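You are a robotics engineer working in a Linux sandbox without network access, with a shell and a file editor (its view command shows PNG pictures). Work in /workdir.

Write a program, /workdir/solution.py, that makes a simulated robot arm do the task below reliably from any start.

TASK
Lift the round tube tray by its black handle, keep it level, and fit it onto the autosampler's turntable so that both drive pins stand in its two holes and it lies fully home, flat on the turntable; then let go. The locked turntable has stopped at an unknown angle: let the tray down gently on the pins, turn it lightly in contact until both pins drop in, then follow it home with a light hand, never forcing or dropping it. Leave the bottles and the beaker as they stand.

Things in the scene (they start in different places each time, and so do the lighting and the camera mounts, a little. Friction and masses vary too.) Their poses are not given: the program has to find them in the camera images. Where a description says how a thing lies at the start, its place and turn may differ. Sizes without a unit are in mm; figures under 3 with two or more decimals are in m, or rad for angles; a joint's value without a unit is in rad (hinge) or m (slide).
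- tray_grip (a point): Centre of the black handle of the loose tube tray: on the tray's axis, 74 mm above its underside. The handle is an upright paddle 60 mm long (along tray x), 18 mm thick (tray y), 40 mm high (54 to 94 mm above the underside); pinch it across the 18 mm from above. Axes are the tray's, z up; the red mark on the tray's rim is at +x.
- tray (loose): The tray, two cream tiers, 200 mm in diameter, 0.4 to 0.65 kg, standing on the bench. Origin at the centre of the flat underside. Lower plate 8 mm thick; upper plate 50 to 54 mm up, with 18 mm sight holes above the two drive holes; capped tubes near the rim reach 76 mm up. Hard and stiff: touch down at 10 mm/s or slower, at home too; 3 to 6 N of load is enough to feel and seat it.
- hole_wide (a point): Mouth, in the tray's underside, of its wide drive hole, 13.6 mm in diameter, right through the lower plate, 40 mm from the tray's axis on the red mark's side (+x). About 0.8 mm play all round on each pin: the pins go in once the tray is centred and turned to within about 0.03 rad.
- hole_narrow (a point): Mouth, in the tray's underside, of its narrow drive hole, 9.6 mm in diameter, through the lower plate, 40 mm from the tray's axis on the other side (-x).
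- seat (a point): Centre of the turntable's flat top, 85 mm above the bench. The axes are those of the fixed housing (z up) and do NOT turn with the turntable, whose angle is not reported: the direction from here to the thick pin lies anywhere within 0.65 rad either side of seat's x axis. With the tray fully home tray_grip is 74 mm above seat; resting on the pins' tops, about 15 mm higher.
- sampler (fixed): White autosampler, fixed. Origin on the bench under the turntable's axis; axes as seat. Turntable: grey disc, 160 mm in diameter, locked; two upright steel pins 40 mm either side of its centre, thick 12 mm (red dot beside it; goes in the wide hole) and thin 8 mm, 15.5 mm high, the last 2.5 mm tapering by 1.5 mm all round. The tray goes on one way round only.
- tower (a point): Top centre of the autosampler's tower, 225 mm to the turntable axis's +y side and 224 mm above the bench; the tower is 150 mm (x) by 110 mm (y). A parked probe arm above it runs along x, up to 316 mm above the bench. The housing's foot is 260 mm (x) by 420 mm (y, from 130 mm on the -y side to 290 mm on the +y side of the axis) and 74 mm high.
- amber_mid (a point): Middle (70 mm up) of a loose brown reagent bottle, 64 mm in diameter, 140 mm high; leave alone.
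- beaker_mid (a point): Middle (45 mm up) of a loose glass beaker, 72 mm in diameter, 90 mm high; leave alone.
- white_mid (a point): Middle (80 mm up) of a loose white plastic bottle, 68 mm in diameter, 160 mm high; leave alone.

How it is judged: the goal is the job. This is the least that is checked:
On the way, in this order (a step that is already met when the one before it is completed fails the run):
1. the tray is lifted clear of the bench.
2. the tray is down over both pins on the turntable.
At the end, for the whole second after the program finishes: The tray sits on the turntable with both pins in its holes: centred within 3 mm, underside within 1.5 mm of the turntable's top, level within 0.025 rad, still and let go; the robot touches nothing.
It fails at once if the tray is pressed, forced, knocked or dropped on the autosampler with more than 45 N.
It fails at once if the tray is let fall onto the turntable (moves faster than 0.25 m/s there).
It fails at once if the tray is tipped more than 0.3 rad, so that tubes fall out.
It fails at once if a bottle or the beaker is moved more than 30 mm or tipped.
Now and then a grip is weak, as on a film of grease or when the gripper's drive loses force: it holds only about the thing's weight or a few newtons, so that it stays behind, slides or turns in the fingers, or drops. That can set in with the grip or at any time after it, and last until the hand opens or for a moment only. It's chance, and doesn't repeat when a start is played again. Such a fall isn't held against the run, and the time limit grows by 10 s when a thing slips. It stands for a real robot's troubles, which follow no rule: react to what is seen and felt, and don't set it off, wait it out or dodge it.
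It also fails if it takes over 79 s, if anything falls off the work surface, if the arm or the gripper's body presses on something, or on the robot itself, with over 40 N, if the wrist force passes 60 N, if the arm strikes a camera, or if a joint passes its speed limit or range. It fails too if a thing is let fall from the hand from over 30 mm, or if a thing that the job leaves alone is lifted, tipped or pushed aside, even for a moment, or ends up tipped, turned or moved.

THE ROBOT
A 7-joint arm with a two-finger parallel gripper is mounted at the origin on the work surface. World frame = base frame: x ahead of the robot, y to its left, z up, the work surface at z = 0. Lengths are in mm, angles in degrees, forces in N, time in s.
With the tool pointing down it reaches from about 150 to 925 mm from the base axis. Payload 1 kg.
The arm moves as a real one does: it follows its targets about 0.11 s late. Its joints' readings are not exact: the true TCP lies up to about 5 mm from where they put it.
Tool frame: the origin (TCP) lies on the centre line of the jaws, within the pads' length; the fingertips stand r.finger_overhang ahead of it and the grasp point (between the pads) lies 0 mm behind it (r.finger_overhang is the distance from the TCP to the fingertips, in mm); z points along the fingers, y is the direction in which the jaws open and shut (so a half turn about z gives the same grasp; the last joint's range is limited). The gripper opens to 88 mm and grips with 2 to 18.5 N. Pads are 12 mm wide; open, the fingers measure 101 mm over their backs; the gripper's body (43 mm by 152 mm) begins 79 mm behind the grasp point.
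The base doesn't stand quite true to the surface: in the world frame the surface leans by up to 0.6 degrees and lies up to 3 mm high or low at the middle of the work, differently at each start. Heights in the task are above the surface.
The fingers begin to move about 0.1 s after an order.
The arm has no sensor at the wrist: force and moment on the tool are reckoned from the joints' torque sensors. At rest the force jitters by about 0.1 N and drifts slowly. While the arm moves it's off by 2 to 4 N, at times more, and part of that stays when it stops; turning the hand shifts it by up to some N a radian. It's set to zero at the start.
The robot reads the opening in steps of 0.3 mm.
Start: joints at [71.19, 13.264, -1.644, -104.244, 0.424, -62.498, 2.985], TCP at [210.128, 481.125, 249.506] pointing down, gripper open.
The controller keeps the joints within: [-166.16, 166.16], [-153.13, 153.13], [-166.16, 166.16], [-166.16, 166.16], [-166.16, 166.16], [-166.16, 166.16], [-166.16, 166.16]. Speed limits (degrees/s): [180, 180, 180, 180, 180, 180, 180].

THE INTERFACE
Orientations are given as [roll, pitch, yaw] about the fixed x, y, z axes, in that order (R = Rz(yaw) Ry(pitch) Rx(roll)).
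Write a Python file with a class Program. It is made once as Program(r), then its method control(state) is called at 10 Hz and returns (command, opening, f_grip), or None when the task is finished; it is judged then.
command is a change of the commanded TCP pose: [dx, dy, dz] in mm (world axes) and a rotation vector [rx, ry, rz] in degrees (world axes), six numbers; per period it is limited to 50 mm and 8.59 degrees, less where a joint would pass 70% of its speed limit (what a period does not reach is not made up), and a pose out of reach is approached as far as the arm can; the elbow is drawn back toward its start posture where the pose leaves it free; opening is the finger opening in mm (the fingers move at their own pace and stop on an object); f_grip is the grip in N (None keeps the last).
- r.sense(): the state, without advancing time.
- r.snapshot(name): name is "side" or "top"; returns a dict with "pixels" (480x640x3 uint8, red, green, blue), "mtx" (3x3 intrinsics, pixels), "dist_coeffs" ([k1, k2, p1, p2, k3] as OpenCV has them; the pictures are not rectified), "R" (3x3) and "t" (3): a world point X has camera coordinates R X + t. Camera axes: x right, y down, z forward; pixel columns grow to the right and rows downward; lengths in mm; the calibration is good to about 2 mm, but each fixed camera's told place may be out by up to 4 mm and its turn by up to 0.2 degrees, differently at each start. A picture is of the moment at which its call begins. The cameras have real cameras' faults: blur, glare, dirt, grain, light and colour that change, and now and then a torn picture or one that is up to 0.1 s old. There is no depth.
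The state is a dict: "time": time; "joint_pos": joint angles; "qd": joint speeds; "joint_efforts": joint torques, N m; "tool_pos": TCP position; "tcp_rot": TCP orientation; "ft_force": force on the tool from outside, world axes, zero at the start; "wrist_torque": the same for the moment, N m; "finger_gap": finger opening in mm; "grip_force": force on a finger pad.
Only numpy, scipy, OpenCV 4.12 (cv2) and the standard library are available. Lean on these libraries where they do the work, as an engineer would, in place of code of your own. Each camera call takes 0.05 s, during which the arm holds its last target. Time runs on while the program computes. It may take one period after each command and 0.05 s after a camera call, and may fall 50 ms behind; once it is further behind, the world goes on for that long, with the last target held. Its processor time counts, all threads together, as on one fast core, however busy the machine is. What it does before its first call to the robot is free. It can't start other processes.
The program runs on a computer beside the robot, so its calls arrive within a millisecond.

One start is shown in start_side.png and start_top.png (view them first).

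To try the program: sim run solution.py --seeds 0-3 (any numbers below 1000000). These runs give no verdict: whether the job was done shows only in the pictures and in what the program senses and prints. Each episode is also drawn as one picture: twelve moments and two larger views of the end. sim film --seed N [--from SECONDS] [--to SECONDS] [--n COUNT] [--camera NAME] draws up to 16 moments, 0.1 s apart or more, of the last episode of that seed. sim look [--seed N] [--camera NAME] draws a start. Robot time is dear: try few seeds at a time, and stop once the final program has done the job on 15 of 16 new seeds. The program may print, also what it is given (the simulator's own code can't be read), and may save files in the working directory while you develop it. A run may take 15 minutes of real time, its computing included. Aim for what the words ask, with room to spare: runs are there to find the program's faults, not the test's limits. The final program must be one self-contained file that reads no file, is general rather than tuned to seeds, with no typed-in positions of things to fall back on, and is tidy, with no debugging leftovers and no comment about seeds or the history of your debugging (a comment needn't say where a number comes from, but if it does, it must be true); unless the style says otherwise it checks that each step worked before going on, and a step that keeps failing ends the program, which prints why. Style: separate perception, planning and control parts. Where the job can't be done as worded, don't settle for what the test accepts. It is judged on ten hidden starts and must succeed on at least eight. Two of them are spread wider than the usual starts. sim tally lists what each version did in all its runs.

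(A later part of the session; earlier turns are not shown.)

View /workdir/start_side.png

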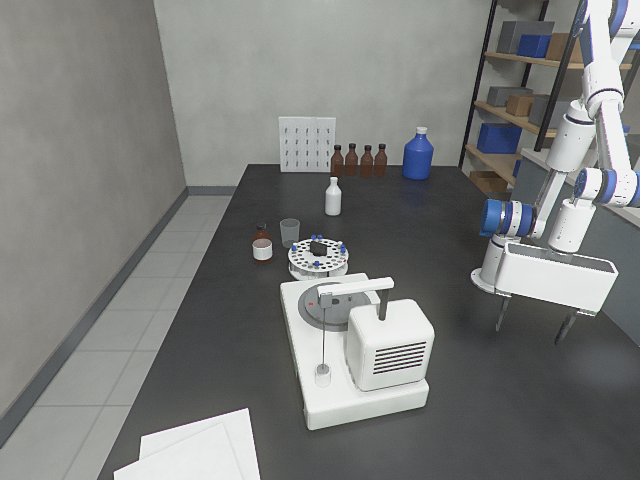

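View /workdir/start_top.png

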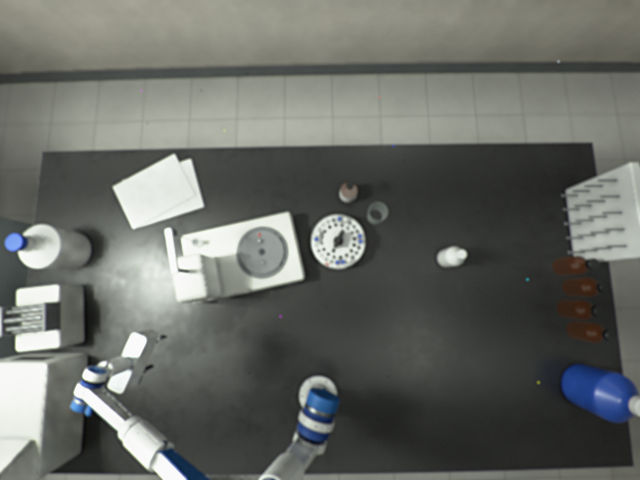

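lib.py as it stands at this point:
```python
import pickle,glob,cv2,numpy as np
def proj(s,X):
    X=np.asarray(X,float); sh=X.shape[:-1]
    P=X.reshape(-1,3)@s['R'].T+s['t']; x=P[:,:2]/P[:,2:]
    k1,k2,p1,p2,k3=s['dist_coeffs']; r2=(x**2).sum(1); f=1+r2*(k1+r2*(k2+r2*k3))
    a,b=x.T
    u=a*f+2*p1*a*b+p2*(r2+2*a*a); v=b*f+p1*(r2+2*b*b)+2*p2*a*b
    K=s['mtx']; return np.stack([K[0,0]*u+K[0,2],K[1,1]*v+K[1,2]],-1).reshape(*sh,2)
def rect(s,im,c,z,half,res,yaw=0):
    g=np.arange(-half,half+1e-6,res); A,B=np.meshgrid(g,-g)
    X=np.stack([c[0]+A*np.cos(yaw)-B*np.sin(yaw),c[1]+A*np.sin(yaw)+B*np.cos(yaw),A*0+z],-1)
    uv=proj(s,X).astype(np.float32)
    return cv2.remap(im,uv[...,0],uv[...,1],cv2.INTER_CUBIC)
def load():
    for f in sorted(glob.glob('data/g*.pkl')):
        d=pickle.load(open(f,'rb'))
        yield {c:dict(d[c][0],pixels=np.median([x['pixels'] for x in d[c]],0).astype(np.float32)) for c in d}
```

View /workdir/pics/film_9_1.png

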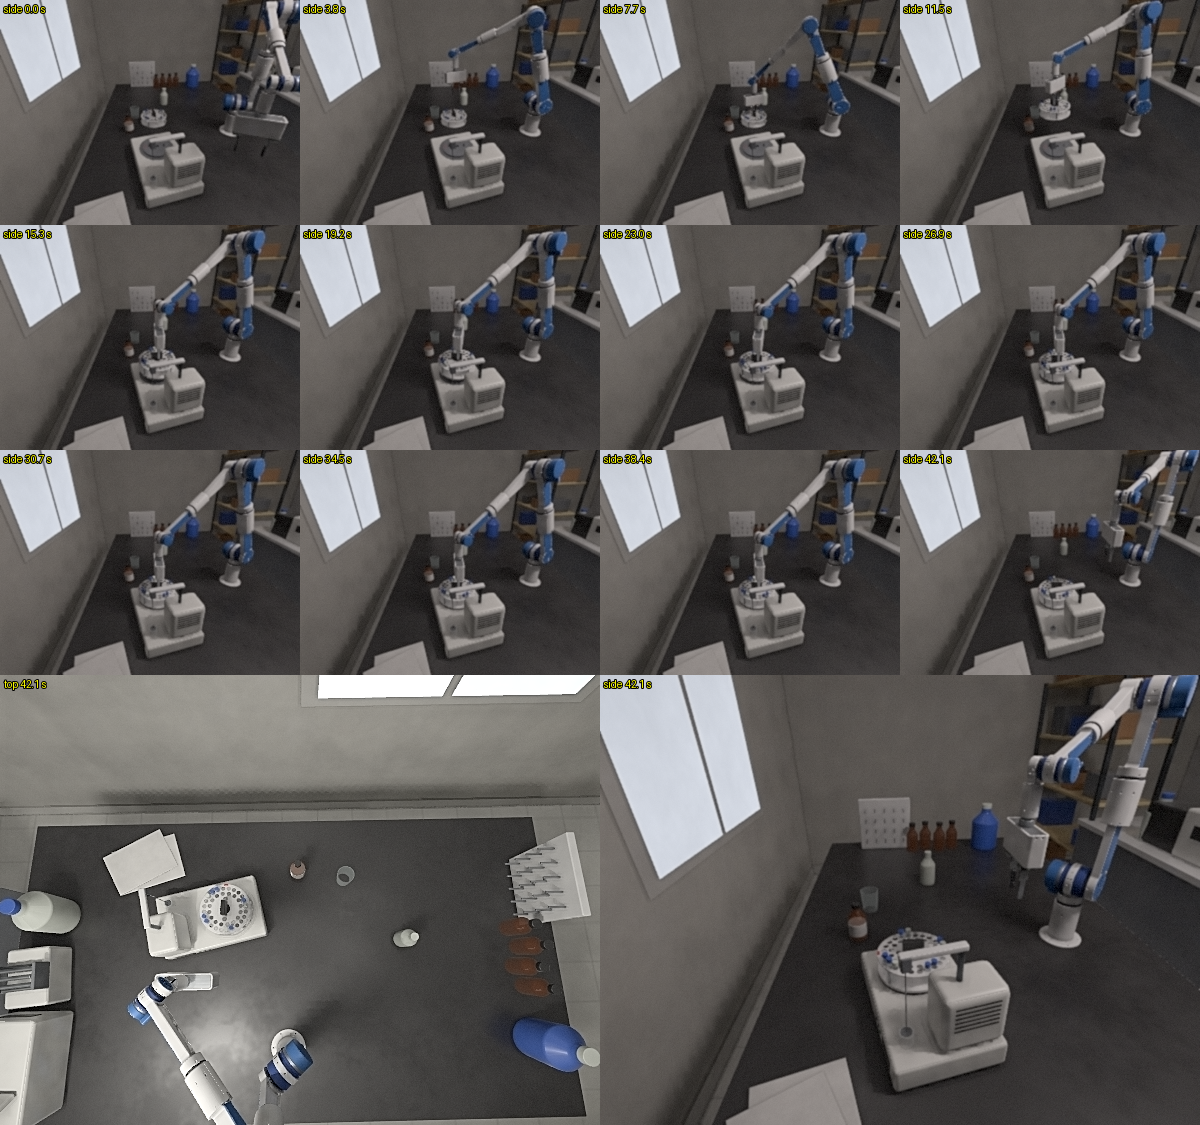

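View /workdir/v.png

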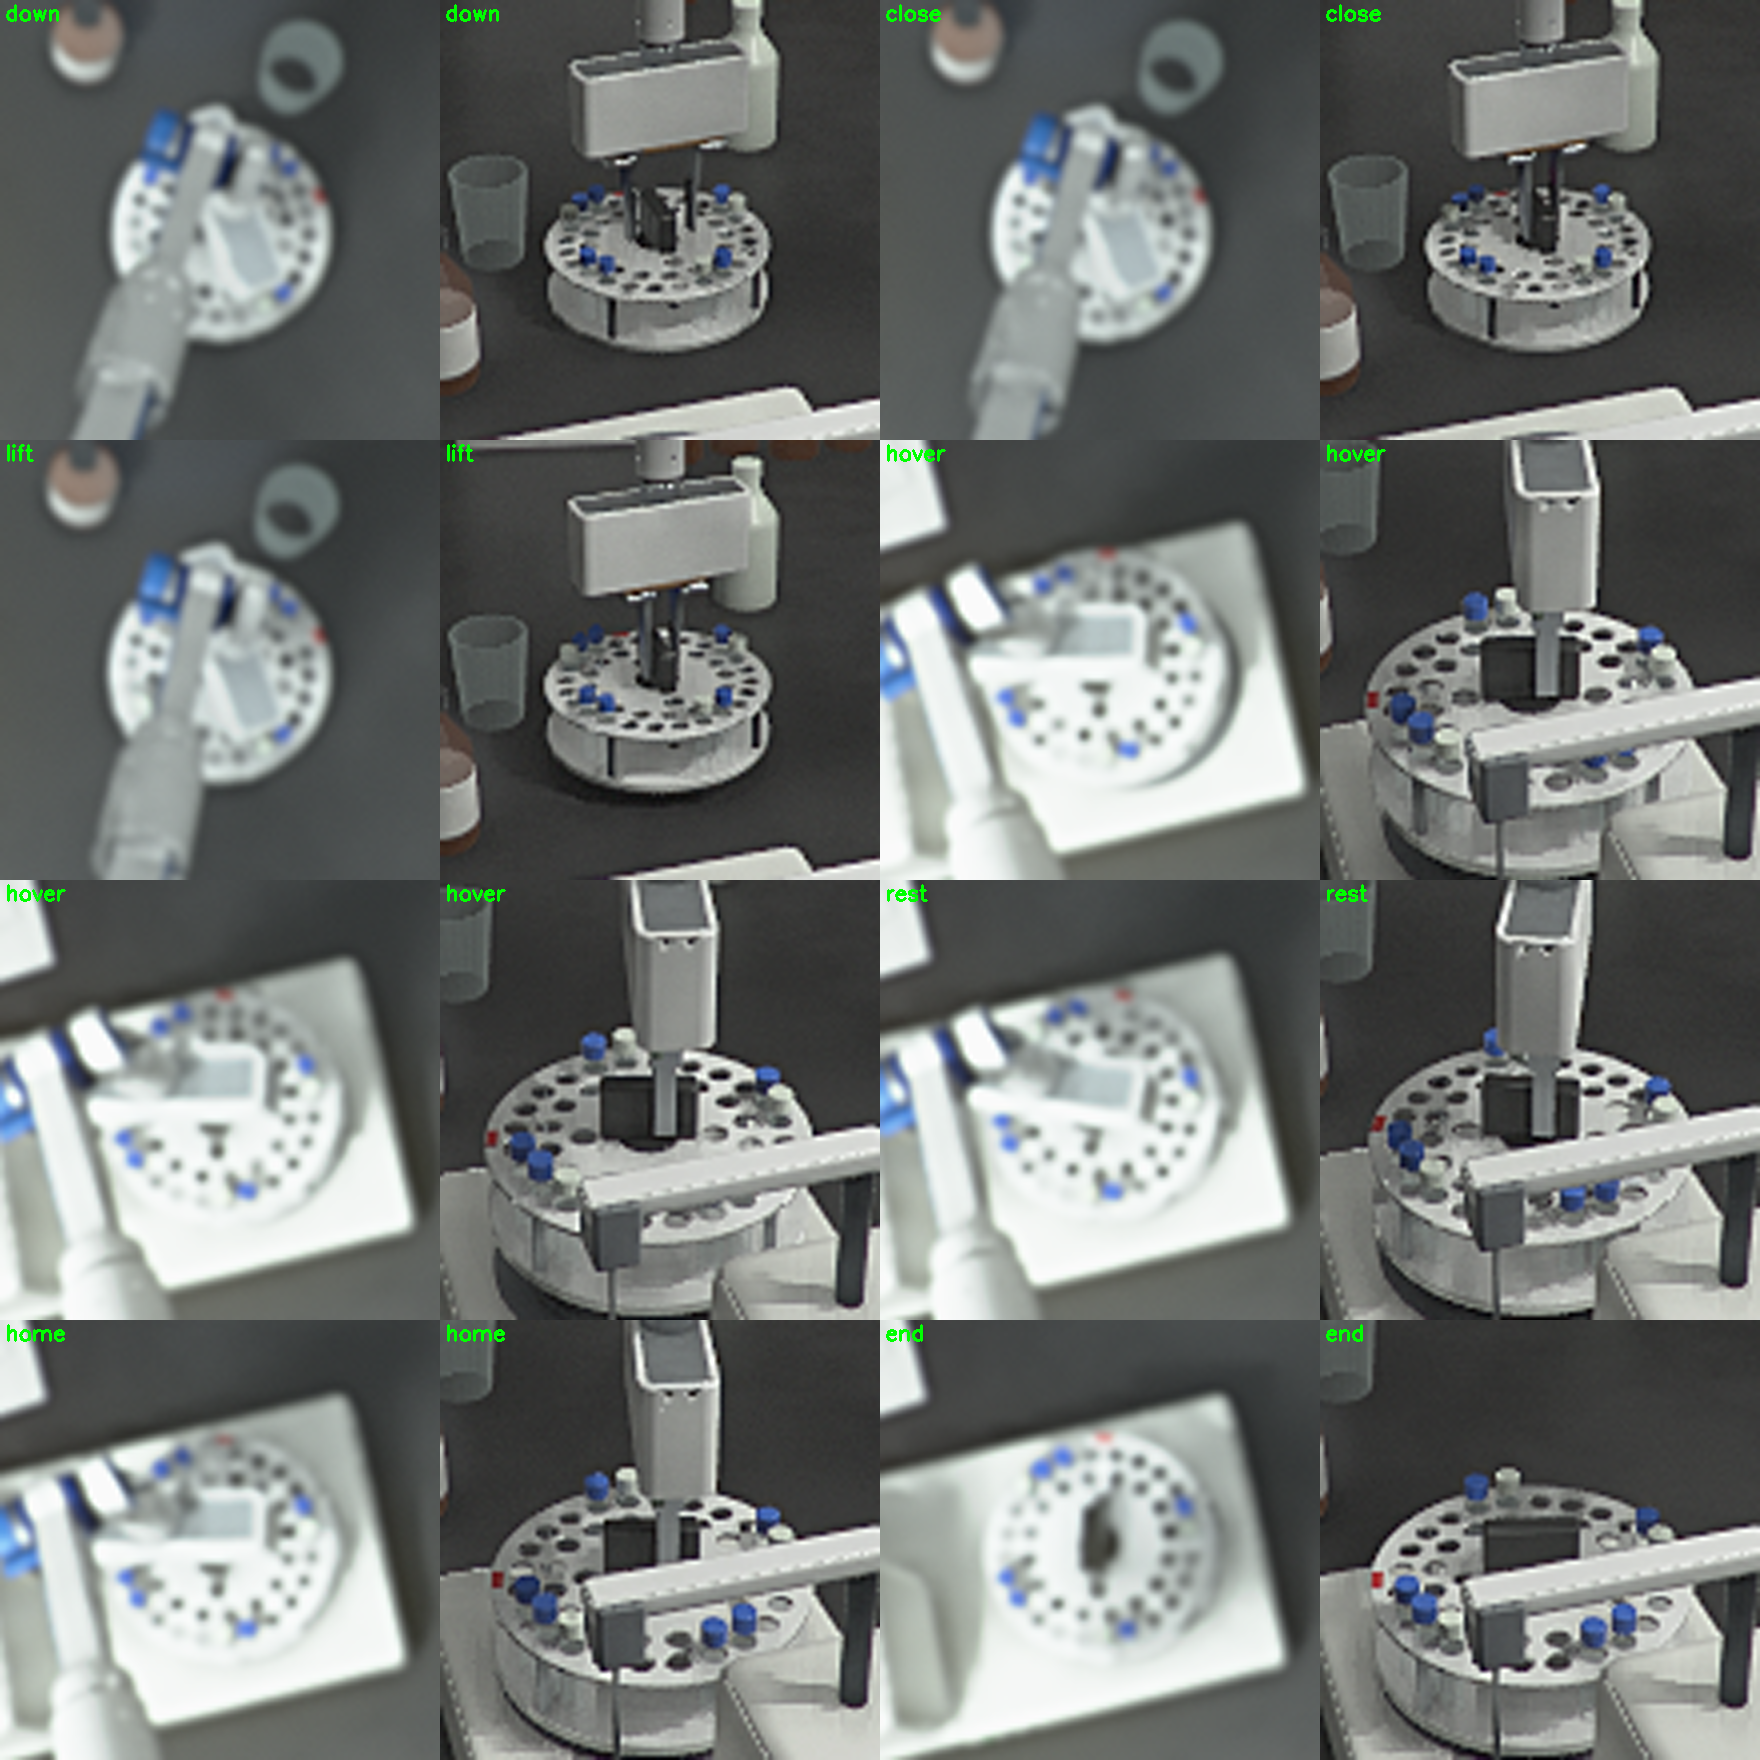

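```bash
cd /workdir; cat > solution.py <<'E'
"""Fit the tube tray onto the autosampler's turntable.

Perception finds the turntable (dark surround, hub, red dot) and the tray (six blue caps, red mark).
Planning chooses the grasp, the paths and the search on the pins. Control moves the arm and holds a
light load. Program strings the steps together, checks each one and recovers from slips.

All places are in the top camera's frame. The held tray is measured with that camera right over the
turntable, so the camera's and the arm's own errors cancel. Units: mm, rad, N, s.
"""
import cv2
import numpy as np
from scipy.optimize import least_squares
from scipy.spatial.transform import Rotation as Rot

# The tray in its own frame: the centres of the blue caps, then the red mark.
CAP_ANGLES = np.radians([22.5, 37.5, 112.5, 127.5, 202.5, 292.5])
CAP_RADIUS, CAP_HEIGHT = 82.0, 71.0
FEATURES = np.array([(CAP_RADIUS * np.cos(a), CAP_RADIUS * np.sin(a), CAP_HEIGHT) for a in CAP_ANGLES]
                    + [(95.0, 0.0, 54.5)])
RED_MARK = 6
FEATURE_GROUPS = ([0, 1], [2, 3], [4], [5], [RED_MARK])  # neighbours blur together
TRAY_RADIUS = 100.0
HANDLE_THICKNESS = 18.0
GRASP_HEIGHT = 76.0

# The autosampler.
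SEAT_HEIGHT = 85.0
PIN_HEIGHT = 15.5
PIN_TAPER = 2.5
SURROUND_RADIUS, SURROUND_HEIGHT = 95.0, 75.0  # dark ring on the housing, round the turntable
DOT_RADIUS = 63.5

WORK_AREA = ((100.0, 950.0), (-750.0, 750.0))
PERIOD = 0.1


class StepFailed(Exception):
    """A step did not work; the job may be tried again."""


class TrayLost(StepFailed):
    """The tray has left the fingers."""


# ---------------------------------------------------------------------------------------- geometry

def wrap(angle):
    return (angle + np.pi) % (2 * np.pi) - np.pi


def about_z(angle):
    return Rot.from_rotvec([0.0, 0.0, angle])


def dead_band(vector, width):
    size = np.linalg.norm(vector)
    return vector * max(size - width, 0.0) / max(size, 1e-9)


def limited(vector, size):
    return vector - dead_band(vector, size)


class Pose:
    """A rigid transform."""

    def __init__(self, p, rot):
        self.p, self.rot = np.array(p, float), rot

    def __mul__(self, other):
        return Pose(self.apply(other.p), self.rot * other.rot)

    def inv(self):
        return Pose(-self.rot.inv().apply(self.p), self.rot.inv())

    def apply(self, points):
        return self.rot.apply(points) + self.p

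    def shifted(self, dx=0.0, dy=0.0, dz=0.0, turn=0.0):
        """Moved along the world's axes and turned about the vertical through its origin."""
        return Pose(self.p + (dx, dy, dz), about_z(turn) * self.rot)

    def at_height(self, z):
        return self.shifted(dz=z - self.p[2])

    @property
    def yaw(self):
        x = self.rot.apply([1.0, 0.0, 0.0])
        return np.arctan2(x[1], x[0])

    @property
    def tilt(self):
        return np.arccos(min(1.0, abs(self.rot.as_matrix()[2, 2])))


# -------------------------------------------------------------------------------------- perception

def colour_maps(rgb):
    """How much bluer, and how much redder, than grey each pixel is."""
    r, g, b = cv2.split(rgb)
    return b - 0.5 * (r + g), r - 0.5 * (g + b)


class View:
    """A few pictures of a still scene from one camera, merged, with the camera's geometry."""

    def __init__(self, shots, offset=(0.0, 0.0)):
        shot = shots[0]
        self.mtx, self.dist = np.array(shot["mtx"], float), np.array(shot["dist_coeffs"], float)
        self.mtx[:2, 2] += offset
        self.R, self.t = np.array(shot["R"], float), np.array(shot["t"], float)
        self.centre = -self.R.T @ self.t
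        # Leaving out each pixel's extremes removes a torn picture.
        frames = np.array([s["pixels"] for s in shots])
        total = frames.sum(0, dtype=np.float32) - frames.max(0) - frames.min(0)
        self.rgb = total / np.float32(255 * (len(frames) - 2))
        self.blue_spots, self.red_spots = (
            np.sqrt(np.maximum(cv2.GaussianBlur(m, (0, 0), 1.3) - cv2.GaussianBlur(m, (0, 0), 4.0), 0))
            for m in colour_maps(self.rgb))

    def project(self, points):
        """Pixels of world points; written out because cv2.projectPoints is slow on large batches."""
        cam = np.asarray(points, float) @ self.R.T + self.t
        x, y = cam[..., 0] / cam[..., 2], cam[..., 1] / cam[..., 2]
        k1, k2, p1, p2, k3 = self.dist
        r2 = x * x + y * y
        radial = 1 + r2 * (k1 + r2 * (k2 + r2 * k3))
        u = x * radial + 2 * p1 * x * y + p2 * (r2 + 2 * x * x)
        v = y * radial + p1 * (r2 + 2 * y * y) + 2 * p2 * x * y
        return np.stack([u, v], -1) * self.mtx.diagonal()[:2] + self.mtx[:2, 2]

    def on_plane(self, uv, z):
        x, y = cv2.undistortPoints(np.array([[uv]], float), self.mtx, self.dist).ravel()
        ray = self.R.T @ (x, y, 1.0)
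        return self.centre + ray * (z - self.centre[2]) / ray[2]

    def ray(self, point):
        """The line of sight through a point, per mm of height."""
        return (self.centre - point) / (self.centre[2] - point[2])

    def sample(self, image, points):
        return read_pixels(image, self.project(points))

    def feature_score(self, uv):
        """How well each row of pixel positions lands on the tray's coloured features."""
        return (read_pixels(self.blue_spots, uv[:, :RED_MARK]).sum(1)
                + read_pixels(self.red_spots, uv[:, RED_MARK:]).sum(1))


def read_pixels(image, uv):
    return cv2.remap(image, np.ascontiguousarray(uv, np.float32), None, cv2.INTER_LINEAR)


def plane_grid(z, step):
    x, y = np.meshgrid(*(np.arange(lo, hi, step) for lo, hi in WORK_AREA), indexing="ij")
    return np.stack([x, y, np.full_like(x, z)], -1)


def directions(count):
    angles = np.linspace(0, 2 * np.pi, count, endpoint=False)
    return np.stack([np.cos(angles), np.sin(angles), np.zeros(count)], -1)


def peaks(score, count, spacing):
    score = score.copy()
    for _ in range(count):
        i, j = np.unravel_index(np.argmax(score), score.shape)
        yield i, j
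        score[max(i - spacing, 0):i + spacing + 1, max(j - spacing, 0):j + spacing + 1] = -np.inf


def fit_spots(image, guesses, width, reach):
    """Fit Gaussian spots that move together. Returns (centres, least height), or None if not there."""
    guesses = np.asarray(guesses, float)
    lo, hi = np.floor(guesses.min(0) - reach).astype(int), np.ceil(guesses.max(0) + reach).astype(int)
    if lo.min() < 0 or hi[0] >= image.shape[1] or hi[1] >= image.shape[0]:
        return None
    uv = np.mgrid[lo[0]:hi[0] + 1, lo[1]:hi[1] + 1].reshape(2, -1).T
    uv = uv[np.linalg.norm(uv[:, None] - guesses, axis=2).min(1) <= reach]
    values = image[uv[:, 1], uv[:, 0]].astype(float)

    def solve(x):
        bells = np.exp(-0.5 * ((uv[:, None] - guesses - x[:2]) ** 2).sum(2) / (x[2] ** 2 + 1e-6))
        basis = np.column_stack([bells, np.ones(len(uv))])
        heights = np.linalg.lstsq(basis, values, rcond=None)[0]
        return basis @ heights - values, heights[:-1]

    x = least_squares(lambda x: solve(x)[0], [0.0, 0.0, width], method="lm", x_scale=1.0,
                      max_nfev=40, ftol=1e-3).x
    misfit, heights = solve(x)
    distinct = heights.min() > max(5 * misfit.std(), 0.5 * heights.max())
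    if distinct and np.hypot(*x[:2]) < 0.7 * reach and 0.55 < abs(x[2]) / width < 1.6:
        return guesses + x[:2], heights.min()
    return None


def balanced_colours(view, uv, margin):
    """Colour maps of the patch round some pixels, relative to its light parts, and its corner."""
    size = np.array(view.rgb.shape[1::-1])
    lo = np.clip(uv.min(0).astype(int) - margin, 0, size - margin)
    hi = np.clip(uv.max(0).astype(int) + margin, lo + margin, size)
    patch = view.rgb[lo[1]:hi[1], lo[0]:hi[0]]
    pixels = patch.reshape(-1, 3)
    light = pixels.sum(1)
    white = np.median(pixels[light >= np.percentile(light, 60)], axis=0) + np.float32(1e-3)
    blue, red = (cv2.GaussianBlur(m, (0, 0), 0.8) for m in colour_maps(patch / white))
    return blue, red, lo


def find_surround(top, centre):
    """Centre of the edge between the turntable's dark surround and the white housing, or None."""
    out = directions(120)
    radii = SURROUND_RADIUS + np.arange(-13, 13, 0.5)
    green = cv2.extractChannel(top.rgb, 1)
    for _ in range(2):
        profiles = top.sample(green, centre + out[:, None] * radii[None, :, None])
        slope = np.gradient(cv2.GaussianBlur(profiles, (15, 1), 3), axis=1)
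        slope = np.maximum(slope - 0.5 * np.abs(slope.max(1, keepdims=True)), 0) + 1e-9
        edge = slope @ radii / slope.sum(1)
        fit = least_squares(lambda x: out[:, :2] @ x[:2] + x[2] - edge, [0, 0, SURROUND_RADIUS],
                            loss="soft_l1", f_scale=0.3)
        centre = centre + (*fit.x[:2], 0)
    return centre if abs(fit.x[2] - SURROUND_RADIUS) < 7 and np.median(np.abs(fit.fun)) < 1.5 else None


def find_dot_angle(view, centre):
    """Direction from the turntable's centre to its red dot, or None."""
    circle = view.project(centre + DOT_RADIUS * directions(180))
    _, red, corner = balanced_colours(view, circle, 8)
    circle = circle - corner
    spot = fit_spots(red, [circle[np.argmax(read_pixels(red, circle[None]))]], 1.8, 5.0)
    if spot is None or spot[1] < 0.04:
        return None
    arm = view.on_plane(spot[0][0] + corner, centre[2]) - centre
    return np.arctan2(arm[1], arm[0]) if abs(np.hypot(*arm[:2]) - DOT_RADIUS) < 6 else None


def find_seat(views):
    """The pose that the tray has when it is home, or None."""
    top = views[0]
    step, half = 4.0, 30
    radius = np.hypot(*np.mgrid[-half:half + 1, -half:half + 1]) * step
    template = np.clip((radius - SURROUND_RADIUS) / 8, -1, 1) * ((radius > 76) & (radius < 118))
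    template = np.where(radius < 12, -1, template).astype(np.float32)
    grid = plane_grid(SURROUND_HEIGHT, step)
    green = cv2.extractChannel(top.rgb, 1)
    match = cv2.matchTemplate(top.sample(green, grid), template, cv2.TM_CCOEFF_NORMED,
                              mask=(template != 0).astype(np.float32))
    match = np.nan_to_num(match, posinf=0, neginf=0)
    for i, j in peaks(match, 3, 10):
        centre = find_surround(top, grid[i + half, j + half]) if match[i, j] > 0.45 else None
        if centre is None:
            continue
        centre[2] = SEAT_HEIGHT
        hub = fit_spots(-green, [top.project(centre)], 2.3, 6.0)
        if hub is not None:
            centre = 0.5 * (centre + top.on_plane(hub[0][0], SEAT_HEIGHT))
        for view in views:
            angle = find_dot_angle(view, centre)
            if angle is not None:
                return Pose(centre, about_z(angle))
    return None


def sight_features(view, uv):
    """Where the tray's features are, near the pixels where they are expected: (indices, pixels)."""
    blue, red, corner = balanced_colours(view, uv, 14)
    indices, pixels = [], []
    for group in FEATURE_GROUPS:
        spots = fit_spots(red if RED_MARK in group else blue, uv[group] - corner, 1.8, 5.0)
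        if spots is not None and spots[1] > 0.06:
            indices += group
            pixels += list(spots[0] + corner)
    return np.array(indices, int), np.reshape(pixels, (-1, 2))


class TrayModel:
    """Tray poses near a guess: a shift in x, in y and up the top camera's line of sight, and a
    rotation vector about the middle of the caps."""

    def __init__(self, views, guess):
        self.views, self.guess = views, guess
        self.pivot = guess.apply([0.0, 0.0, CAP_HEIGHT])
        self.arms = guess.apply(FEATURES) - self.pivot
        self.axes = np.array([(1.0, 0, 0), (0, 1.0, 0), views[0].ray(self.pivot)])

    def points(self, x):
        turn = Rot.from_rotvec(x[..., 3:6]).as_matrix()
        return self.arms @ np.swapaxes(turn, -1, -2) + (self.pivot + x[..., :3] @ self.axes)[..., None, :]

    def pose(self, x):
        turn = Rot.from_rotvec(x[3:6])
        return Pose(self.pivot + x[:3] @ self.axes + turn.apply(self.guess.p - self.pivot),
                    turn * self.guess.rot)

    def search(self, spread):
        """Cross-entropy search for the pose whose features land on coloured spots in both views."""
        rng = np.random.default_rng(0)
        mean, spread = np.zeros(6), np.array(spread, float)
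        for count in (6000, 2000, 1000, 1000, 1000):
            x = mean + spread * rng.standard_normal((count, 6))
            points = self.points(x)
            score = sum(view.feature_score(view.project(points)) for view in self.views)
            elite = x[np.argsort(-score)[:25]]
            mean, spread = elite.mean(0), 0.7 * elite.std(0) + 0.3 * spread
        return elite[0]

    def fit(self, start, height_known):
        """Least squares on the sighted features; returns the pose and the count matched per view.

        The side view may be offset by a few pixels, so it gives height and tilt but not the place.
        """
        x = np.append(start, (0.0, 0.0))
        prior = np.array([50, 50, 0.05 if height_known else 15, 0.012, 0.012, 0.5, 1.5, 1.5])
        for _ in range(2):
            sights = [sight_features(view, view.project(self.points(x)) + offset)
                      for view, offset in zip(self.views, (0.0, x[6:]))]

            def misses(x):
                points = self.points(x)
                return [view.project(points[indices]) + offset - pixels
                        for view, offset, (indices, pixels) in zip(self.views, (0.0, x[6:]), sights)]

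            def residuals(x):
                top, side = misses(x)
                return np.concatenate([top.ravel() / 0.2, side.ravel() / 0.3, x / prior])

            x = least_squares(residuals, x, loss="soft_l1", x_scale=(1, 1, 1, .01, .01, .01, .3, .3),
                              ftol=1e-4, max_nfev=25).x
        return self.pose(x), [int((np.linalg.norm(m, axis=1) < 1.0).sum()) for m in misses(x)]


def match_tray(views, guess, spread, height_known=False):
    """Best fit near a guess, as (pose, number of features matched); the pose is None if unsure."""
    model = TrayModel(views, guess)
    pose, counts = model.fit(np.zeros(6), height_known)
    if min(counts) < 4 or sum(counts) < 10:
        pose, counts = max((pose, counts), model.fit(model.search(spread), height_known),
                           key=lambda fit: sum(fit[1]))
    sure = counts[0] >= 5 or (counts[0] >= 2 and sum(counts) >= 6)
    return (pose, sum(counts)) if sure else (None, 0)


def tray_candidates(top, z):
    """Level poses at one height that fit the top view best."""
    step, pad = 4.0, 26
    blue, red = (np.pad(top.sample(image, plane_grid(z + height, step)), pad) for image, height in
                 ((top.blue_spots, CAP_HEIGHT), (top.red_spots, FEATURES[RED_MARK, 2])))
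    grid = plane_grid(z, step)
    rows, cols = grid.shape[:2]
    best, best_yaw = np.zeros((rows, cols), np.float32), np.zeros((rows, cols))
    for yaw in np.radians(np.arange(0, 360, 3)):
        cells = np.round(about_z(yaw).apply(FEATURES)[:, :2] / step).astype(int) + pad
        score = sum((red if k == RED_MARK else blue)[i:i + rows, j:j + cols]
                    for k, (i, j) in enumerate(cells))
        best_yaw[score > best] = yaw
        best = np.maximum(best, score)
    return [Pose(grid[i, j], about_z(best_yaw[i, j])) for i, j in peaks(best, 2, 8)]


class Eyes:
    """The two cameras; the side camera's picture is kept in step with the top camera's frame."""

    def __init__(self, robot):
        self.robot = robot
        self.side_offset = np.zeros(2)

    def look(self, frames=3):
        top = [self.robot.snapshot("top") for _ in range(frames)]
        side = [self.robot.snapshot("side") for _ in range(3)]
        return View(top), View(side, self.side_offset)

    def tie_side(self, views, tray):
        """Correct the side camera from a tray whose pose is known."""
        side = views[1]
        expected = side.project(tray.apply(FEATURES))
        trials = np.mgrid[-6:6.1:0.5, -6:6.1:0.5].reshape(2, -1).T
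        best = trials[np.argmax(side.feature_score(expected + trials[:, None]))]
        indices, pixels = sight_features(side, expected + best)
        if len(indices) >= 3:
            change = np.median(pixels - expected[indices], axis=0)
            self.side_offset = self.side_offset + change
            side.mtx[:2, 2] += change

    def world_shift(self, views, point):
        """From the top camera's frame toward the arm's: half the cameras' sideways disagreement."""
        side = views[1]
        depth = (side.R @ point + side.t)[2]
        return 0.5 * self.side_offset[0] * depth / side.mtx[0, 0] * side.R[0] * (1, 1, 0)

    def find_standing_tray(self, views):
        """The tray standing on the bench, or None."""
        for guess in tray_candidates(views[0], 0.0):
            tray, counts = TrayModel(views, guess).fit(np.zeros(6), height_known=True)
            if counts[0] >= 5:
                self.tie_side(views, tray)
                return tray
        return None

    @staticmethod
    def find_tray(views):
        """The tray wherever and however it lies, or None."""
        fits = []
        for z in (0.0, SEAT_HEIGHT, 0.5 * SEAT_HEIGHT):
            for guess in tray_candidates(views[0], z):
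                fits.append(match_tray(views, guess, (5, 5, 25, 0.15, 0.15, 0.05)))
                if fits[-1][1] >= 11:
                    return fits[-1][0]
        return max(fits, key=lambda fit: fit[1])[0]

    @staticmethod
    def track_tray(views, guess, height_known=False):
        """The held tray, which may have slid or swung in the fingers, or None."""
        spread = (7, 7, 0.1 if height_known else 15, 0.1, 0.1, 0.04)
        return match_tray(views, guess, spread, height_known)[0]


# ---------------------------------------------------------------------------------------- planning

POINT_DOWN = Rot.from_rotvec([np.pi, 0.0, 0.0])
WRIST_RANGE = np.radians(156)
TRAVEL_HEIGHT = 350.0  # TCP: the fingers clear the probe arm
CARRY_HEIGHT = 180.0   # tray's underside: clears the tallest bottle
HOVER = 10.0           # gap from which the tray is let down by feel
LANDING_TURN = 0.14    # this far off the estimated angle the tray rests on both pins' tops


def wrist_angle(hand):
    """The hand's turn relative to the arm's vertical plane; the last joint limits it."""
    return wrap(hand.yaw - np.arctan2(hand.p[1], hand.p[0]))


def choose_grasp(tray, seat):
    """The hand's pose in the tray's frame, and the turn the tray must first get on the bench (0 if
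    the last joint's range allows it to be fitted in one go)."""
    grasps = [Pose((0, 0, GRASP_HEIGHT), about_z(turn) * POINT_DOWN) for turn in (0.0, np.pi)]
    angles = [(wrist_angle(tray * g), wrist_angle(seat * g)) for g in grasps]
    direct = [(abs(end - start), k) for k, (start, end) in enumerate(angles)
              if abs(start) < WRIST_RANGE and abs(end) < WRIST_RANGE - 0.5 * LANDING_TURN]
    if direct:
        return grasps[min(direct)[1]], 0.0
    k = int(np.argmin([abs(start) for start, _ in angles]))
    return grasps[k], np.copysign(0.9, angles[k][0]) - angles[k][0]


def path(start, goal, speed, turn_speed=0.9):
    """Smooth straight path, a pose per period, turning the way round that the last joint allows."""
    ends = (start, goal)
    wrist = [wrist_angle(e) for e in ends]
    yaw = [np.arctan2(e.p[1], e.p[0]) + w for e, w in zip(ends, wrist)]
    lean = [(e.rot * (about_z(y) * POINT_DOWN).inv()).as_rotvec() for e, y in zip(ends, yaw)]
    distance = np.linalg.norm(goal.p - start.p)
    duration = max(0.4, distance / speed, np.sqrt(distance / 200),
                   abs(yaw[1] - yaw[0]) / turn_speed, abs(wrist[1] - wrist[0]) / turn_speed,
                   np.linalg.norm(lean[1] - lean[0]) / 0.3)
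    count = int(np.ceil(duration / PERIOD))
    for s in 0.5 - 0.5 * np.cos(np.pi * np.arange(1, count + 1) / count):
        p, turn, tip = ((1 - s) * a + s * b for a, b in ((start.p, goal.p), yaw, lean))
        yield Pose(p, Rot.from_rotvec(tip) * about_z(turn) * POINT_DOWN)


def search_pattern(sense):
    """Offsets (dx, dy, turn) to go through on the pins: a turn up to and past the estimated angle,
    then small turns to and fro on widening circles round the estimated centre."""
    pattern = [(0.0, 0.0, 0.0), (0.0, 0.0, 0.09 * sense)]
    for radius, count in ((2.2, 6), (4.0, 10)):
        for k, (x, y, _) in enumerate(radius * directions(count)):
            pattern.append((x, y, 0.03 * sense * (-1) ** k))
    return pattern


def lowest_point(tray):
    return tray.p[2] - TRAY_RADIUS * np.sin(tray.tilt)


def is_home(tray, seat):
    """Home as far as the cameras can tell; on the pins' tops the tray is 15 mm higher, or tips."""
    offset = tray.p - seat.p
    return (np.hypot(*offset[:2]) < 5 and offset[2] < 0.45 * PIN_HEIGHT and tray.tilt < 0.05
            and abs(wrap(tray.yaw - seat.yaw)) < 0.15)


# ----------------------------------------------------------------------------------------- control

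GRIP_FORCE = 18.5
OPENING = 60.0
LOAD = 4.0        # on the tray while it is turned and followed home
LEAD = 0.8        # most that the target leads the hand by feel: about 4 mm/s
LOAD_GAIN = 0.2   # mm of lead per N of load missing
BUMP_FORCE = 15.0


class Arm:
    """Motions, as generators that yield the commanded TCP pose once per period."""

    def __init__(self, state):
        self.update(state)
        self.target = self.pose
        self.opening, self.grip = state["finger_gap"], GRIP_FORCE
        self.holding = False
        self.unloaded = self.force

    def update(self, state):
        self.pose = Pose(state["tool_pos"], Rot.from_euler("xyz", state["tcp_rot"], degrees=True))
        self.force = np.array(state["ft_force"], float)
        self.gap = state["finger_gap"]

    def command(self, target):
        turn = (target.rot * self.target.rot.inv()).as_rotvec(degrees=True)
        change = [*(target.p - self.target.p), *turn]
        self.target = target
        return change, self.opening, self.grip

    @property
    def load(self):
        return self.force[2] - self.unloaded[2]

    def step(self, target):
        yield target
        if self.holding and self.gap < 0.6 * HANDLE_THICKNESS:
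            self.holding = False
            raise TrayLost("the tray slipped out of the fingers")

    def wait(self, seconds):
        for _ in range(round(seconds / PERIOD)):
            yield from self.step(self.target)

    def glide(self, goal, speed):
        """Move without waiting for the arm to catch up; backs off if it bumps on the way down."""
        lowering, start_force = goal.p[2] < self.target.p[2] - 3, self.force[2]
        for target in path(self.target, goal, speed):
            yield from self.step(target)
            if lowering and self.force[2] - start_force > BUMP_FORCE:
                yield from self.step(self.pose.shifted(dz=3.0))
                raise StepFailed("bumped into something on the way down")

    def move(self, goal, speed):
        """Move and come to rest; makes up for any motion that the controller cut short."""
        for _ in range(3):
            yield from self.glide(goal, speed)
            yield from self.wait(0.3)
            turn_error = (self.pose.rot * goal.rot.inv()).magnitude()
            if np.linalg.norm(self.pose.p - goal.p) < 3 and turn_error < 0.015:
                return
            yield from self.wait(0.3)
            self.target = self.pose
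        raise StepFailed("the arm could not reach its goal")

    def press(self, place, load=LOAD):
        """One period at a place's x, y and turn, moving in z so as to hold a load.

        The arm builds up force for as long as it lags its target, so the lead is taken from the
        measured height: no lead keeps the load as it is.
        """
        lead = np.clip(LOAD_GAIN * (load - self.load), -LEAD, LEAD)
        yield from self.step(place.at_height(self.pose.p[2] - lead))

    def touch_down(self, floor):
        """Go down slowly until a load is felt; False if the TCP gets to the floor height first."""
        place, forces = self.target, []
        while self.pose.p[2] > floor:
            yield from self.step(place.at_height(self.pose.p[2] - LEAD))
            forces.append(self.force)
            if len(forces) > 5:
                self.unloaded = np.median(forces[-12:-3], axis=0)
                if self.load > 0.65 * LOAD:
                    return True
        return False

    def hold_height(self):
        """Stop building up load, as before a look."""
        yield from self.step(self.target.at_height(self.pose.p[2]))

    def give_way(self):
        """The sideways step that yields to the pins' push."""
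        push = dead_band((self.force - self.unloaded)[:2], 2.0)
        lag = dead_band((self.pose.p - self.target.p)[:2], 0.3)
        return limited(0.03 * push + 0.25 * lag, 0.15)

    def turn_on_pins(self, goal, pin_top):
        """Turn and slide toward a goal under load; True once the tray is down past the tapers.

        Whenever the load goes the pins are over the holes, and the hand only sinks.
        """
        for _ in range(round(8.0 / PERIOD)):
            if pin_top - self.pose.p[2] > PIN_TAPER + 1.0:
                return True
            shift, turn = (goal.p - self.target.p)[:2], wrap(goal.yaw - self.target.yaw)
            periods = max(np.linalg.norm(shift) / 0.25, abs(turn) / 0.006)
            share = 1 / max(periods, 1.0) if self.load > 0.6 * LOAD else 0.0
            if share and periods < 0.01:
                break
            yield from self.press(self.target.shifted(*(share * shift), turn=share * turn))
        return False

    def sink(self, rock=0.0, load=LOAD):
        """Follow the tray down, yielding sideways and rocking it about z, until it stays put."""
        start, heights, loads = self.target, [], []
        for k in range(round(10.0 / PERIOD)):
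            shift = limited((self.target.p - start.p)[:2] + self.give_way(), 2.5)
            yield from self.press(start.shifted(*shift, turn=rock * np.sin(k * np.pi / 6)), load)
            heights.append(self.pose.p[2])
            loads.append(self.load)
            window = 12 if rock else 5
            if (k >= window and heights[-window] - heights[-1] < 0.2
                    and np.mean(loads[-3:]) > 0.8 * load):
                break
        yield from self.hold_height()

    def close(self):
        """Pinch the handle and check that it is what the fingers stopped on."""
        self.opening, self.grip = 0.0, GRIP_FORCE
        yield from self.wait(0.4)
        for _ in range(15):
            before = self.gap
            yield from self.wait(0.2)
            if abs(self.gap - before) < 0.2:
                break
        if abs(self.gap - HANDLE_THICKNESS) > 3:
            raise StepFailed(f"the fingers closed to {self.gap:.0f} mm, not on the handle")
        self.holding = True

    def release(self):
        """Ease the grip, so that the tray settles flat, then open."""
        if self.holding:
            self.holding = False
            for self.grip in (10.0, 6.0, 3.0, 2.0, 2.0):
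                yield from self.hold_height()
        self.opening, self.grip = OPENING, GRIP_FORCE
        for _ in range(20):
            yield from self.wait(PERIOD)
            if self.gap > OPENING - 10:
                return
        raise StepFailed("the fingers did not open")


# ----------------------------------------------------------------------------------------- the job

MAX_FAILURES = 4


class Program:
    def __init__(self, r):
        self.eyes = Eyes(r)
        self.arm = Arm(r.sense())
        self.park = self.arm.pose.at_height(TRAVEL_HEIGHT)
        self.seat = None        # the tray's pose when home
        self.free_spot = None   # where the tray first stood
        self.hand_on_tray = None
        self.steps = self.job()

    def control(self, state):
        self.arm.update(state)
        target = next(self.steps, None)
        return None if target is None else self.arm.command(target)

    def job(self):
        failures = 0
        while True:
            try:
                views, tray = self.survey()
                if is_home(tray, self.seat):
                    print("Done: the tray is home on the turntable.")
                    return
                if (yield from self.handle(views, tray)):
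                    yield from self.withdraw()
                    continue
                raise StepFailed("the tray could not be fitted")
            except StepFailed as failure:
                failures += 1
                print(f"Step failed: {failure}.")
            try:
                yield from self.recover()
            except StepFailed as failure:
                print(f"Stopping: while backing out, {failure}.")
                return
            if failures >= MAX_FAILURES:
                print(f"Stopping: {failures} tries have failed.")
                return
E
python3 - <<'E'
s=open('/workdir/solution.py').read()
s=s[:s.index('MAX_FAILURES = 4')]+'''MAX_ROUNDS = 5


class Program:
    def __init__(self, r):
        self.eyes = Eyes(r)
        self.arm = Arm(r.sense())
        self.park = self.arm.pose.at_height(TRAVEL_HEIGHT)
        self.seat = None       # the tray's pose when it is home
        self.free_spot = None  # where the tray first stood
        self.grasp = None      # the hand's pose in the tray's frame, as last seen
        self.views = None      # the latest look
        self.steps = self.job()

    def control(self, state):
        self.arm.update(state)
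        target = next(self.steps, None)
        return None if target is None else self.arm.command(target)

    def job(self):
        """Look, work on the tray and withdraw, until the tray is seen to be home."""
        try:
            for rounds_left in range(MAX_ROUNDS, -1, -1):
                tray = yield from self.survey()
                if is_home(tray, self.seat):
                    print("Done: the tray is home on the turntable.")
                    return
                if not rounds_left:
                    raise StepFailed(f"the tray is still not home after {MAX_ROUNDS} tries")
                try:
                    yield from self.work_on(tray)
                except StepFailed as failure:
                    print(f"Trying again: {failure}.")
                    yield from self.put_back()
                yield from self.withdraw()
        except StepFailed as failure:
            print(f"Stopping: {failure}.")

    def survey(self):
        """With the arm out of the way, find the tray, and at first the turntable too."""
        for _ in range(4):
            self.views = self.eyes.look(frames=6 if self.seat is None else 3)
            if self.seat is None:
                tray = self.free_spot = self.eyes.find_standing_tray(self.views)
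                self.seat = find_seat(self.views) if tray is not None else None
            else:
                tray = self.eyes.find_tray(self.views)
            yield from self.arm.wait(PERIOD)
            if tray is not None and self.seat is not None:
                return tray
        raise StepFailed(f"the {'tray' if tray is None else 'turntable'} cannot be seen")

    def work_on(self, tray):
        grasp, first_turn = choose_grasp(tray, self.seat)
        yield from self.pick(tray, grasp)
        if first_turn:
            print("The last joint's range is too short: turning the tray on the bench first.")
            turned = Pose(self.free_spot.p, about_z(self.held_tray().yaw + first_turn))
            yield from self.set_down(turned)
            return
        yield from self.carry(self.seat)
        for _ in range(2):
            yield from self.hover()
            if (yield from self.fit()):
                yield from self.arm.release()
                return
            yield from self.arm.move(self.arm.target.shifted(dz=PIN_HEIGHT + HOVER), 40)
        raise StepFailed("the pins did not go in")

    def held_tray(self):
        return self.arm.pose * self.grasp.inv()

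    def see_held_tray(self, height=None):
        """Measure the held tray, at a known height if one is given, and update the grasp."""
        for _ in range(3):
            guess = self.held_tray() if height is None else self.held_tray().at_height(height)
            self.views = self.eyes.look()
            tray = self.eyes.track_tray(self.views, guess, height_known=height is not None)
            if tray is not None:
                self.grasp = tray.inv() * self.arm.pose
            yield from self.arm.wait(PERIOD)
            if tray is not None:
                return tray
        raise StepFailed("the held tray cannot be seen")

    def pick(self, tray, grasp):
        """Pinch the handle, lift a little and check that the tray came along."""
        arm = self.arm
        if tray.tilt < 0.05:
            tray = Pose(tray.p, about_z(tray.yaw))
            tray = tray.at_height(0.0) if tray.p[2] < 10 else tray
        elif tray.tilt > 0.6:
            raise StepFailed("the tray has tipped over")
        hand = (tray * grasp).shifted(*self.eyes.world_shift(self.views, tray.p))
        above = hand * Pose((0, 0, -45), Rot.identity())
        arm.opening = OPENING
        yield from arm.glide(arm.target.at_height(TRAVEL_HEIGHT), 250)
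        yield from arm.glide(above.at_height(TRAVEL_HEIGHT), 280)
        yield from arm.move(above, 220)
        yield from arm.move(hand, 60)
        yield from arm.close()
        self.grasp = tray.inv() * arm.pose
        level = Pose(tray.p, about_z(tray.yaw))
        clear = 20.0 + TRAY_RADIUS * np.sin(tray.tilt)
        yield from arm.move(arm.target.shifted(dz=clear), 40)
        if tray.tilt > 0.01:
            yield from arm.move(level.shifted(dz=clear) * self.grasp, 40)
        lifted = yield from self.see_held_tray()
        if tray.p[2] < 10 and (lifted.p[2] < tray.p[2] + clear - 7 or lifted.tilt > 0.06):
            raise StepFailed("the tray slid in the fingers as it was lifted")

    def carry(self, place):
        """Take the tray, level, over everything on the bench to above a place."""
        hand = place.at_height(CARRY_HEIGHT) * self.grasp
        yield from self.arm.glide(self.arm.target.at_height(hand.p[2]), 130)
        yield from self.arm.move(hand, 200)

    def hover(self):
        """Bring the tray level, centred and at the turntable's angle to just above the pins."""
        goal = self.seat.shifted(dz=PIN_HEIGHT + HOVER)
        for _ in range(6):
            tray = yield from self.see_held_tray()
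            error = goal.p - tray.p
            turn = wrap(goal.yaw - tray.yaw)
            if np.hypot(*error[:2]) < 2.5 and abs(error[2]) < 3 and abs(turn) < 0.03 and tray.tilt < 0.02:
                return
            if tray.tilt < 0.02:
                hand = self.arm.pose.shifted(*error, turn=turn)
            else:
                hand = goal.shifted(dz=TRAY_RADIUS * np.sin(tray.tilt) * (tray.tilt > 0.08)) * self.grasp
            if hand.tilt > 0.35:
                break
            yield from self.arm.move(hand, 70)
        raise StepFailed("the tray does not stay put in the fingers")

    def centred_hand(self):
        """The hand's pose that puts the tray, as last seen, over the seat at the seat's angle."""
        tray = self.held_tray()
        hand = self.arm.pose.shifted(turn=wrap(self.seat.yaw - tray.yaw))
        return hand.shifted(*(self.seat.p - tray.p)[:2])

    def fit(self):
        """Land on the pins, turn until they drop in and follow the tray home. True if it is home."""
        arm = self.arm
        on_pins = self.seat.p[2] + PIN_HEIGHT
        centred, hover_z = self.centred_hand(), arm.pose.p[2]
        seen = self.held_tray()
        sense = np.copysign(1.0, wrist_angle(centred))
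        yield from arm.move(centred.shifted(turn=-sense * LANDING_TURN), 20)
        if not (yield from arm.touch_down(floor=hover_z - HOVER - PIN_HEIGHT - 12)):
            raise StepFailed("no contact was felt where the turntable should be")
        yield from arm.hold_height()
        pin_top = arm.pose.p[2]
        tray = yield from self.see_held_tray()
        if tray.p[2] < on_pins - 0.55 * PIN_HEIGHT:
            return is_home(tray, self.seat) and (yield from self.follow_home(None))
        if tray.tilt > 0.04:
            return False

        # The pins' tops give the true height, which corrects the side camera and the top's parallax.
        sight = self.views[0].ray(tray.apply([0.0, 0.0, CAP_HEIGHT]))
        self.eyes.tie_side(self.views, tray.shifted(*(sight * (on_pins - tray.p[2]))))
        centred = centred.shifted(*(sight * (tray.p[2] - on_pins))[:2])
        self.grasp = tray.shifted(*(sight * (on_pins - tray.p[2]))).inv() * arm.pose

        for k, (dx, dy, turn) in enumerate(search_pattern(sense)):
            if (yield from arm.turn_on_pins(centred.shifted(dx, dy, turn=turn), pin_top)):
                return (yield from self.follow_home(pin_top))
            if k < 2 or k % 2:
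                yield from arm.hold_height()
                tray = yield from self.see_held_tray()
                if tray.p[2] < on_pins - 5:
                    return (yield from self.follow_home(None))
                if tray.tilt > 0.04:
                    return False
                if k == 0:
                    centred = self.centred_hand()
        return False

    def follow_home(self, pin_top):
        """Sink with the tray until it stops, rocking it if it sticks. True if it is then home.

        pin_top is the TCP's height with the tray on the pins, or None if the tray has slid since.
        """
        for rock, load in ((0.0, LOAD), (0.015, 5.0), (0.025, 6.0)):
            yield from self.arm.sink(rock, load)
            tray = yield from self.see_held_tray()
            felt = pin_top is not None and pin_top - self.arm.pose.p[2] > PIN_HEIGHT - 1.5
            seen = tray.p[2] - self.seat.p[2] < 2.0 and rock > 0
            if is_home(tray, self.seat) and (felt or seen):
                return True
        return False

    def set_down(self, place):
        """Stand the held tray on the bench and let go."""
        arm = self.arm
        tray = self.held_tray()
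        if np.linalg.norm((place.p - tray.p)[:2]) > 25:
            yield from self.carry(place)
            yield from arm.move(place.at_height(60.0) * self.grasp, 120)
        elif abs(wrap(place.yaw - tray.yaw)) > 0.2:
            yield from arm.move(arm.target.shifted(turn=wrap(place.yaw - tray.yaw)), 40)
        try:
            tray = yield from self.see_held_tray()
        except TrayLost:
            raise
        except StepFailed:
            tray = self.held_tray()
        if lowest_point(tray) > HOVER:
            yield from arm.move(arm.target.shifted(dz=HOVER - 3 - lowest_point(tray)), 50)
        floor = GRASP_HEIGHT - 6
        if (yield from arm.touch_down(floor)) and tray.tilt > 0.02:
            arm.grip = 6.0  # lets the tray swing level as it comes down
            for _ in range(round(TRAY_RADIUS * tray.tilt / (0.3 * LEAD))):
                if arm.pose.p[2] > floor:
                    yield from arm.press(arm.target, 6.0)
        yield from arm.release()

    def put_back(self):
        """After a failed step, stand the tray on the bench again if it is still held."""
        try:
            if self.arm.holding:
                tray = self.held_tray()
                near_bench = tray.p[2] < 40
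                yield from self.set_down(Pose(tray.p if near_bench else self.free_spot.p, about_z(tray.yaw)))
        except TrayLost as failure:
            print(f"While putting it back, {failure}.")

    def withdraw(self):
        """Open, back straight out along the fingers and move out of the cameras' way."""
        arm = self.arm
        yield from arm.release()
        yield from arm.glide(arm.target * Pose((0, 0, -45), Rot.identity()), 100)
        yield from arm.glide(arm.target.at_height(TRAVEL_HEIGHT), 250)
        yield from arm.move(self.park, 280)
'''
open('/workdir/solution.py','w').write(s)
E
cat > t3.py <<'E'
from solution import *
import pickle,glob,time
np.set_printoptions(precision=2,suppress=True,linewidth=170)
for f in sorted(glob.glob('data/g*.pkl')):
    d=pickle.load(open(f,'rb')); t0=time.time(); v=(View(d['top']),View(d['side'])); e=Eyes(None); t1=time.time()
    tr=e.find_standing_tray(v); t2=time.time(); s=find_seat(v); t3=time.time(); t=e.find_tray(v); t4=time.time()
    p,c=TrayModel(v,tr).fit(np.zeros(6),False)
    print(tr.p,round(tr.yaw,3),tr.rot.as_euler('xyz')[:2]*100,e.side_offset,e.world_shift(v,tr.p),t.p-tr.p,c,'seat',s.p,round(s.yaw,3),find_dot_angle(v[1],s.p),np.diff([t0,t1,t2,t3,t4]))
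log,shots=pickle.load(open(glob.glob('data/e_*')[0],'rb'))
e=Eyes(None); d=shots[0][2]; v=(View(d['top']),View(d['side'])); tr=e.find_standing_tray(v); s=find_seat(v); print(tr.p,s.p,s.yaw)
g=None
for tag,st,d in shots[2:]:
    v=(View(d['top']),View(d['side'],e.side_offset)); h=Pose(st['tool_pos'],Rot.from_euler('xyz',st['tcp_rot'],degrees=True))
    if g is None: g=tr.inv()*h
    t0=time.time();t=e.track_tray(v,h*g.inv()) if tag!='end' else e.find_tray(v); t1=time.time()
    print(tag,t.p-s.p,round(wrap(t.yaw-s.yaw),3),t.rot.as_euler('xyz')[:2]*100,(t.inv()*h).p,TrayModel(v,t).fit(np.zeros(6),False)[1],round(t1-t0,2))
    if tag!='end': g=t.inv()*h
E
python3 t3.py
```

```text
[519.6  -94.34   0.  ] -3.0 [-0.81 -0.56] [ 1.47 -0.11] [-2.51  0.05  0.  ] [-0.56  0.09  4.22] [7, 7] seat [563.11 168.62  85.  ] 0.179 None [0.05 0.13 0.04 0.09]
[ 531.78 -169.04    0.  ] -1.272 [-0.93 -0.15] [-1.26 -1.08] [ 2.28 -0.1   0.  ] [ 0.12 -0.06 -0.76] [7, 7] seat [541.57 240.4   85.  ] -0.022 -0.0350512557461931 [0.03 0.11 0.03 0.08]
[ 504.75 -242.01    0.  ] 2.098 [-0.65  0.41] [0.14 0.63] [-0.26  0.01 -0.  ] [-0.15  0.21  1.34] [7, 7] seat [506.52 160.86  85.  ] -0.469 -0.48411982078334603 [0.02 0.08 0.03 0.08]
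[ 474.78 -184.31    0.  ] -2.81 [-0.93 -0.53] [ 0.18 -1.48] [-0.33  0.02  0.  ] [-0.13  0.15  1.11] [6, 7] seat [585.51 194.22  85.  ] -0.087 -0.06593353332229818 [0.02 0.09 0.03 0.08]
[ 564.21 -308.68    0.  ] 1.728 [ 0.65 -0.48] [-0.49  1.43] [ 0.97 -0.03  0.  ] [ 0.23 -0.33 -2.07] [6, 7] seat [573.1  219.88  85.  ] -0.702 -0.772825276554852 [0.02 0.09 0.03 0.09]
[ 626.2  -282.12    0.  ] 0.914 [-0.16 -0.3 ] [0.04 1.27] [-0.08  0.    0.  ] [-0.39  0.32  1.68] [7, 7] seat [527.35 169.31  85.  ] -0.064 -0.13506577376171305 [0.03 0.12 0.04 0.1 ]
[ 400.84 -268.8     0.  ] -1.419 [-0.19 -0.89] [ 0.42 -1.11] [-0.82  0.04  0.  ] [-0.09  0.61  3.21] [7, 7] seat [528.76 236.08  85.  ] 0.615 0.6443491452603821 [0.02 0.09 0.03 0.09]
[ 648.97 -128.71    0.  ] -0.294 [-0.68 -0.06] [0.54 2.06] [-0.96  0.02  0.  ] [ 0.78 -0.12 -3.  ] [6, 6] seat [584.46 171.15  85.  ] 0.405 0.45689858053273524 [0.03 0.11 0.03 0.1 ]
[ 531.77 -169.07    0.  ] [541.55 240.4   85.  ] -0.022116427641857523
close [  -9.53 -410.73  -85.98] -1.247 [-0.65 -0.95] [-0.79  0.42 75.97] [4, 7] 0.05
lift [  -9.36 -410.91  -64.82] -1.249 [-0.79 -0.42] [-1.08  0.53 75.17] [4, 7] 0.06
hover [ 3.53  7.09 31.2 ] 0.002 [-1.13  0.66] [-4.16 -8.14 73.04] [7, 5] 0.07
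hover [-1.28 -0.73 30.59] 0.004 [-0.44  1.  ] [-4.21 -8.22 73.96] [7, 5] 0.06
rest [ 0.56 -2.13 15.73] -0.158 [-1.55 -0.21] [-2.62 -7.55 73.9 ] [7, 6] 0.06
home [-0.29  0.66 -1.83] 0.005 [-0.39  1.47] [-4.45 -9.15 76.3 ] [7, 7] 0.06
end [ 0.8   1.61 -2.58] 0.003 [ 1.48 -0.13] [-242.2     7.37  248.15] [7, 6] 0.13
```

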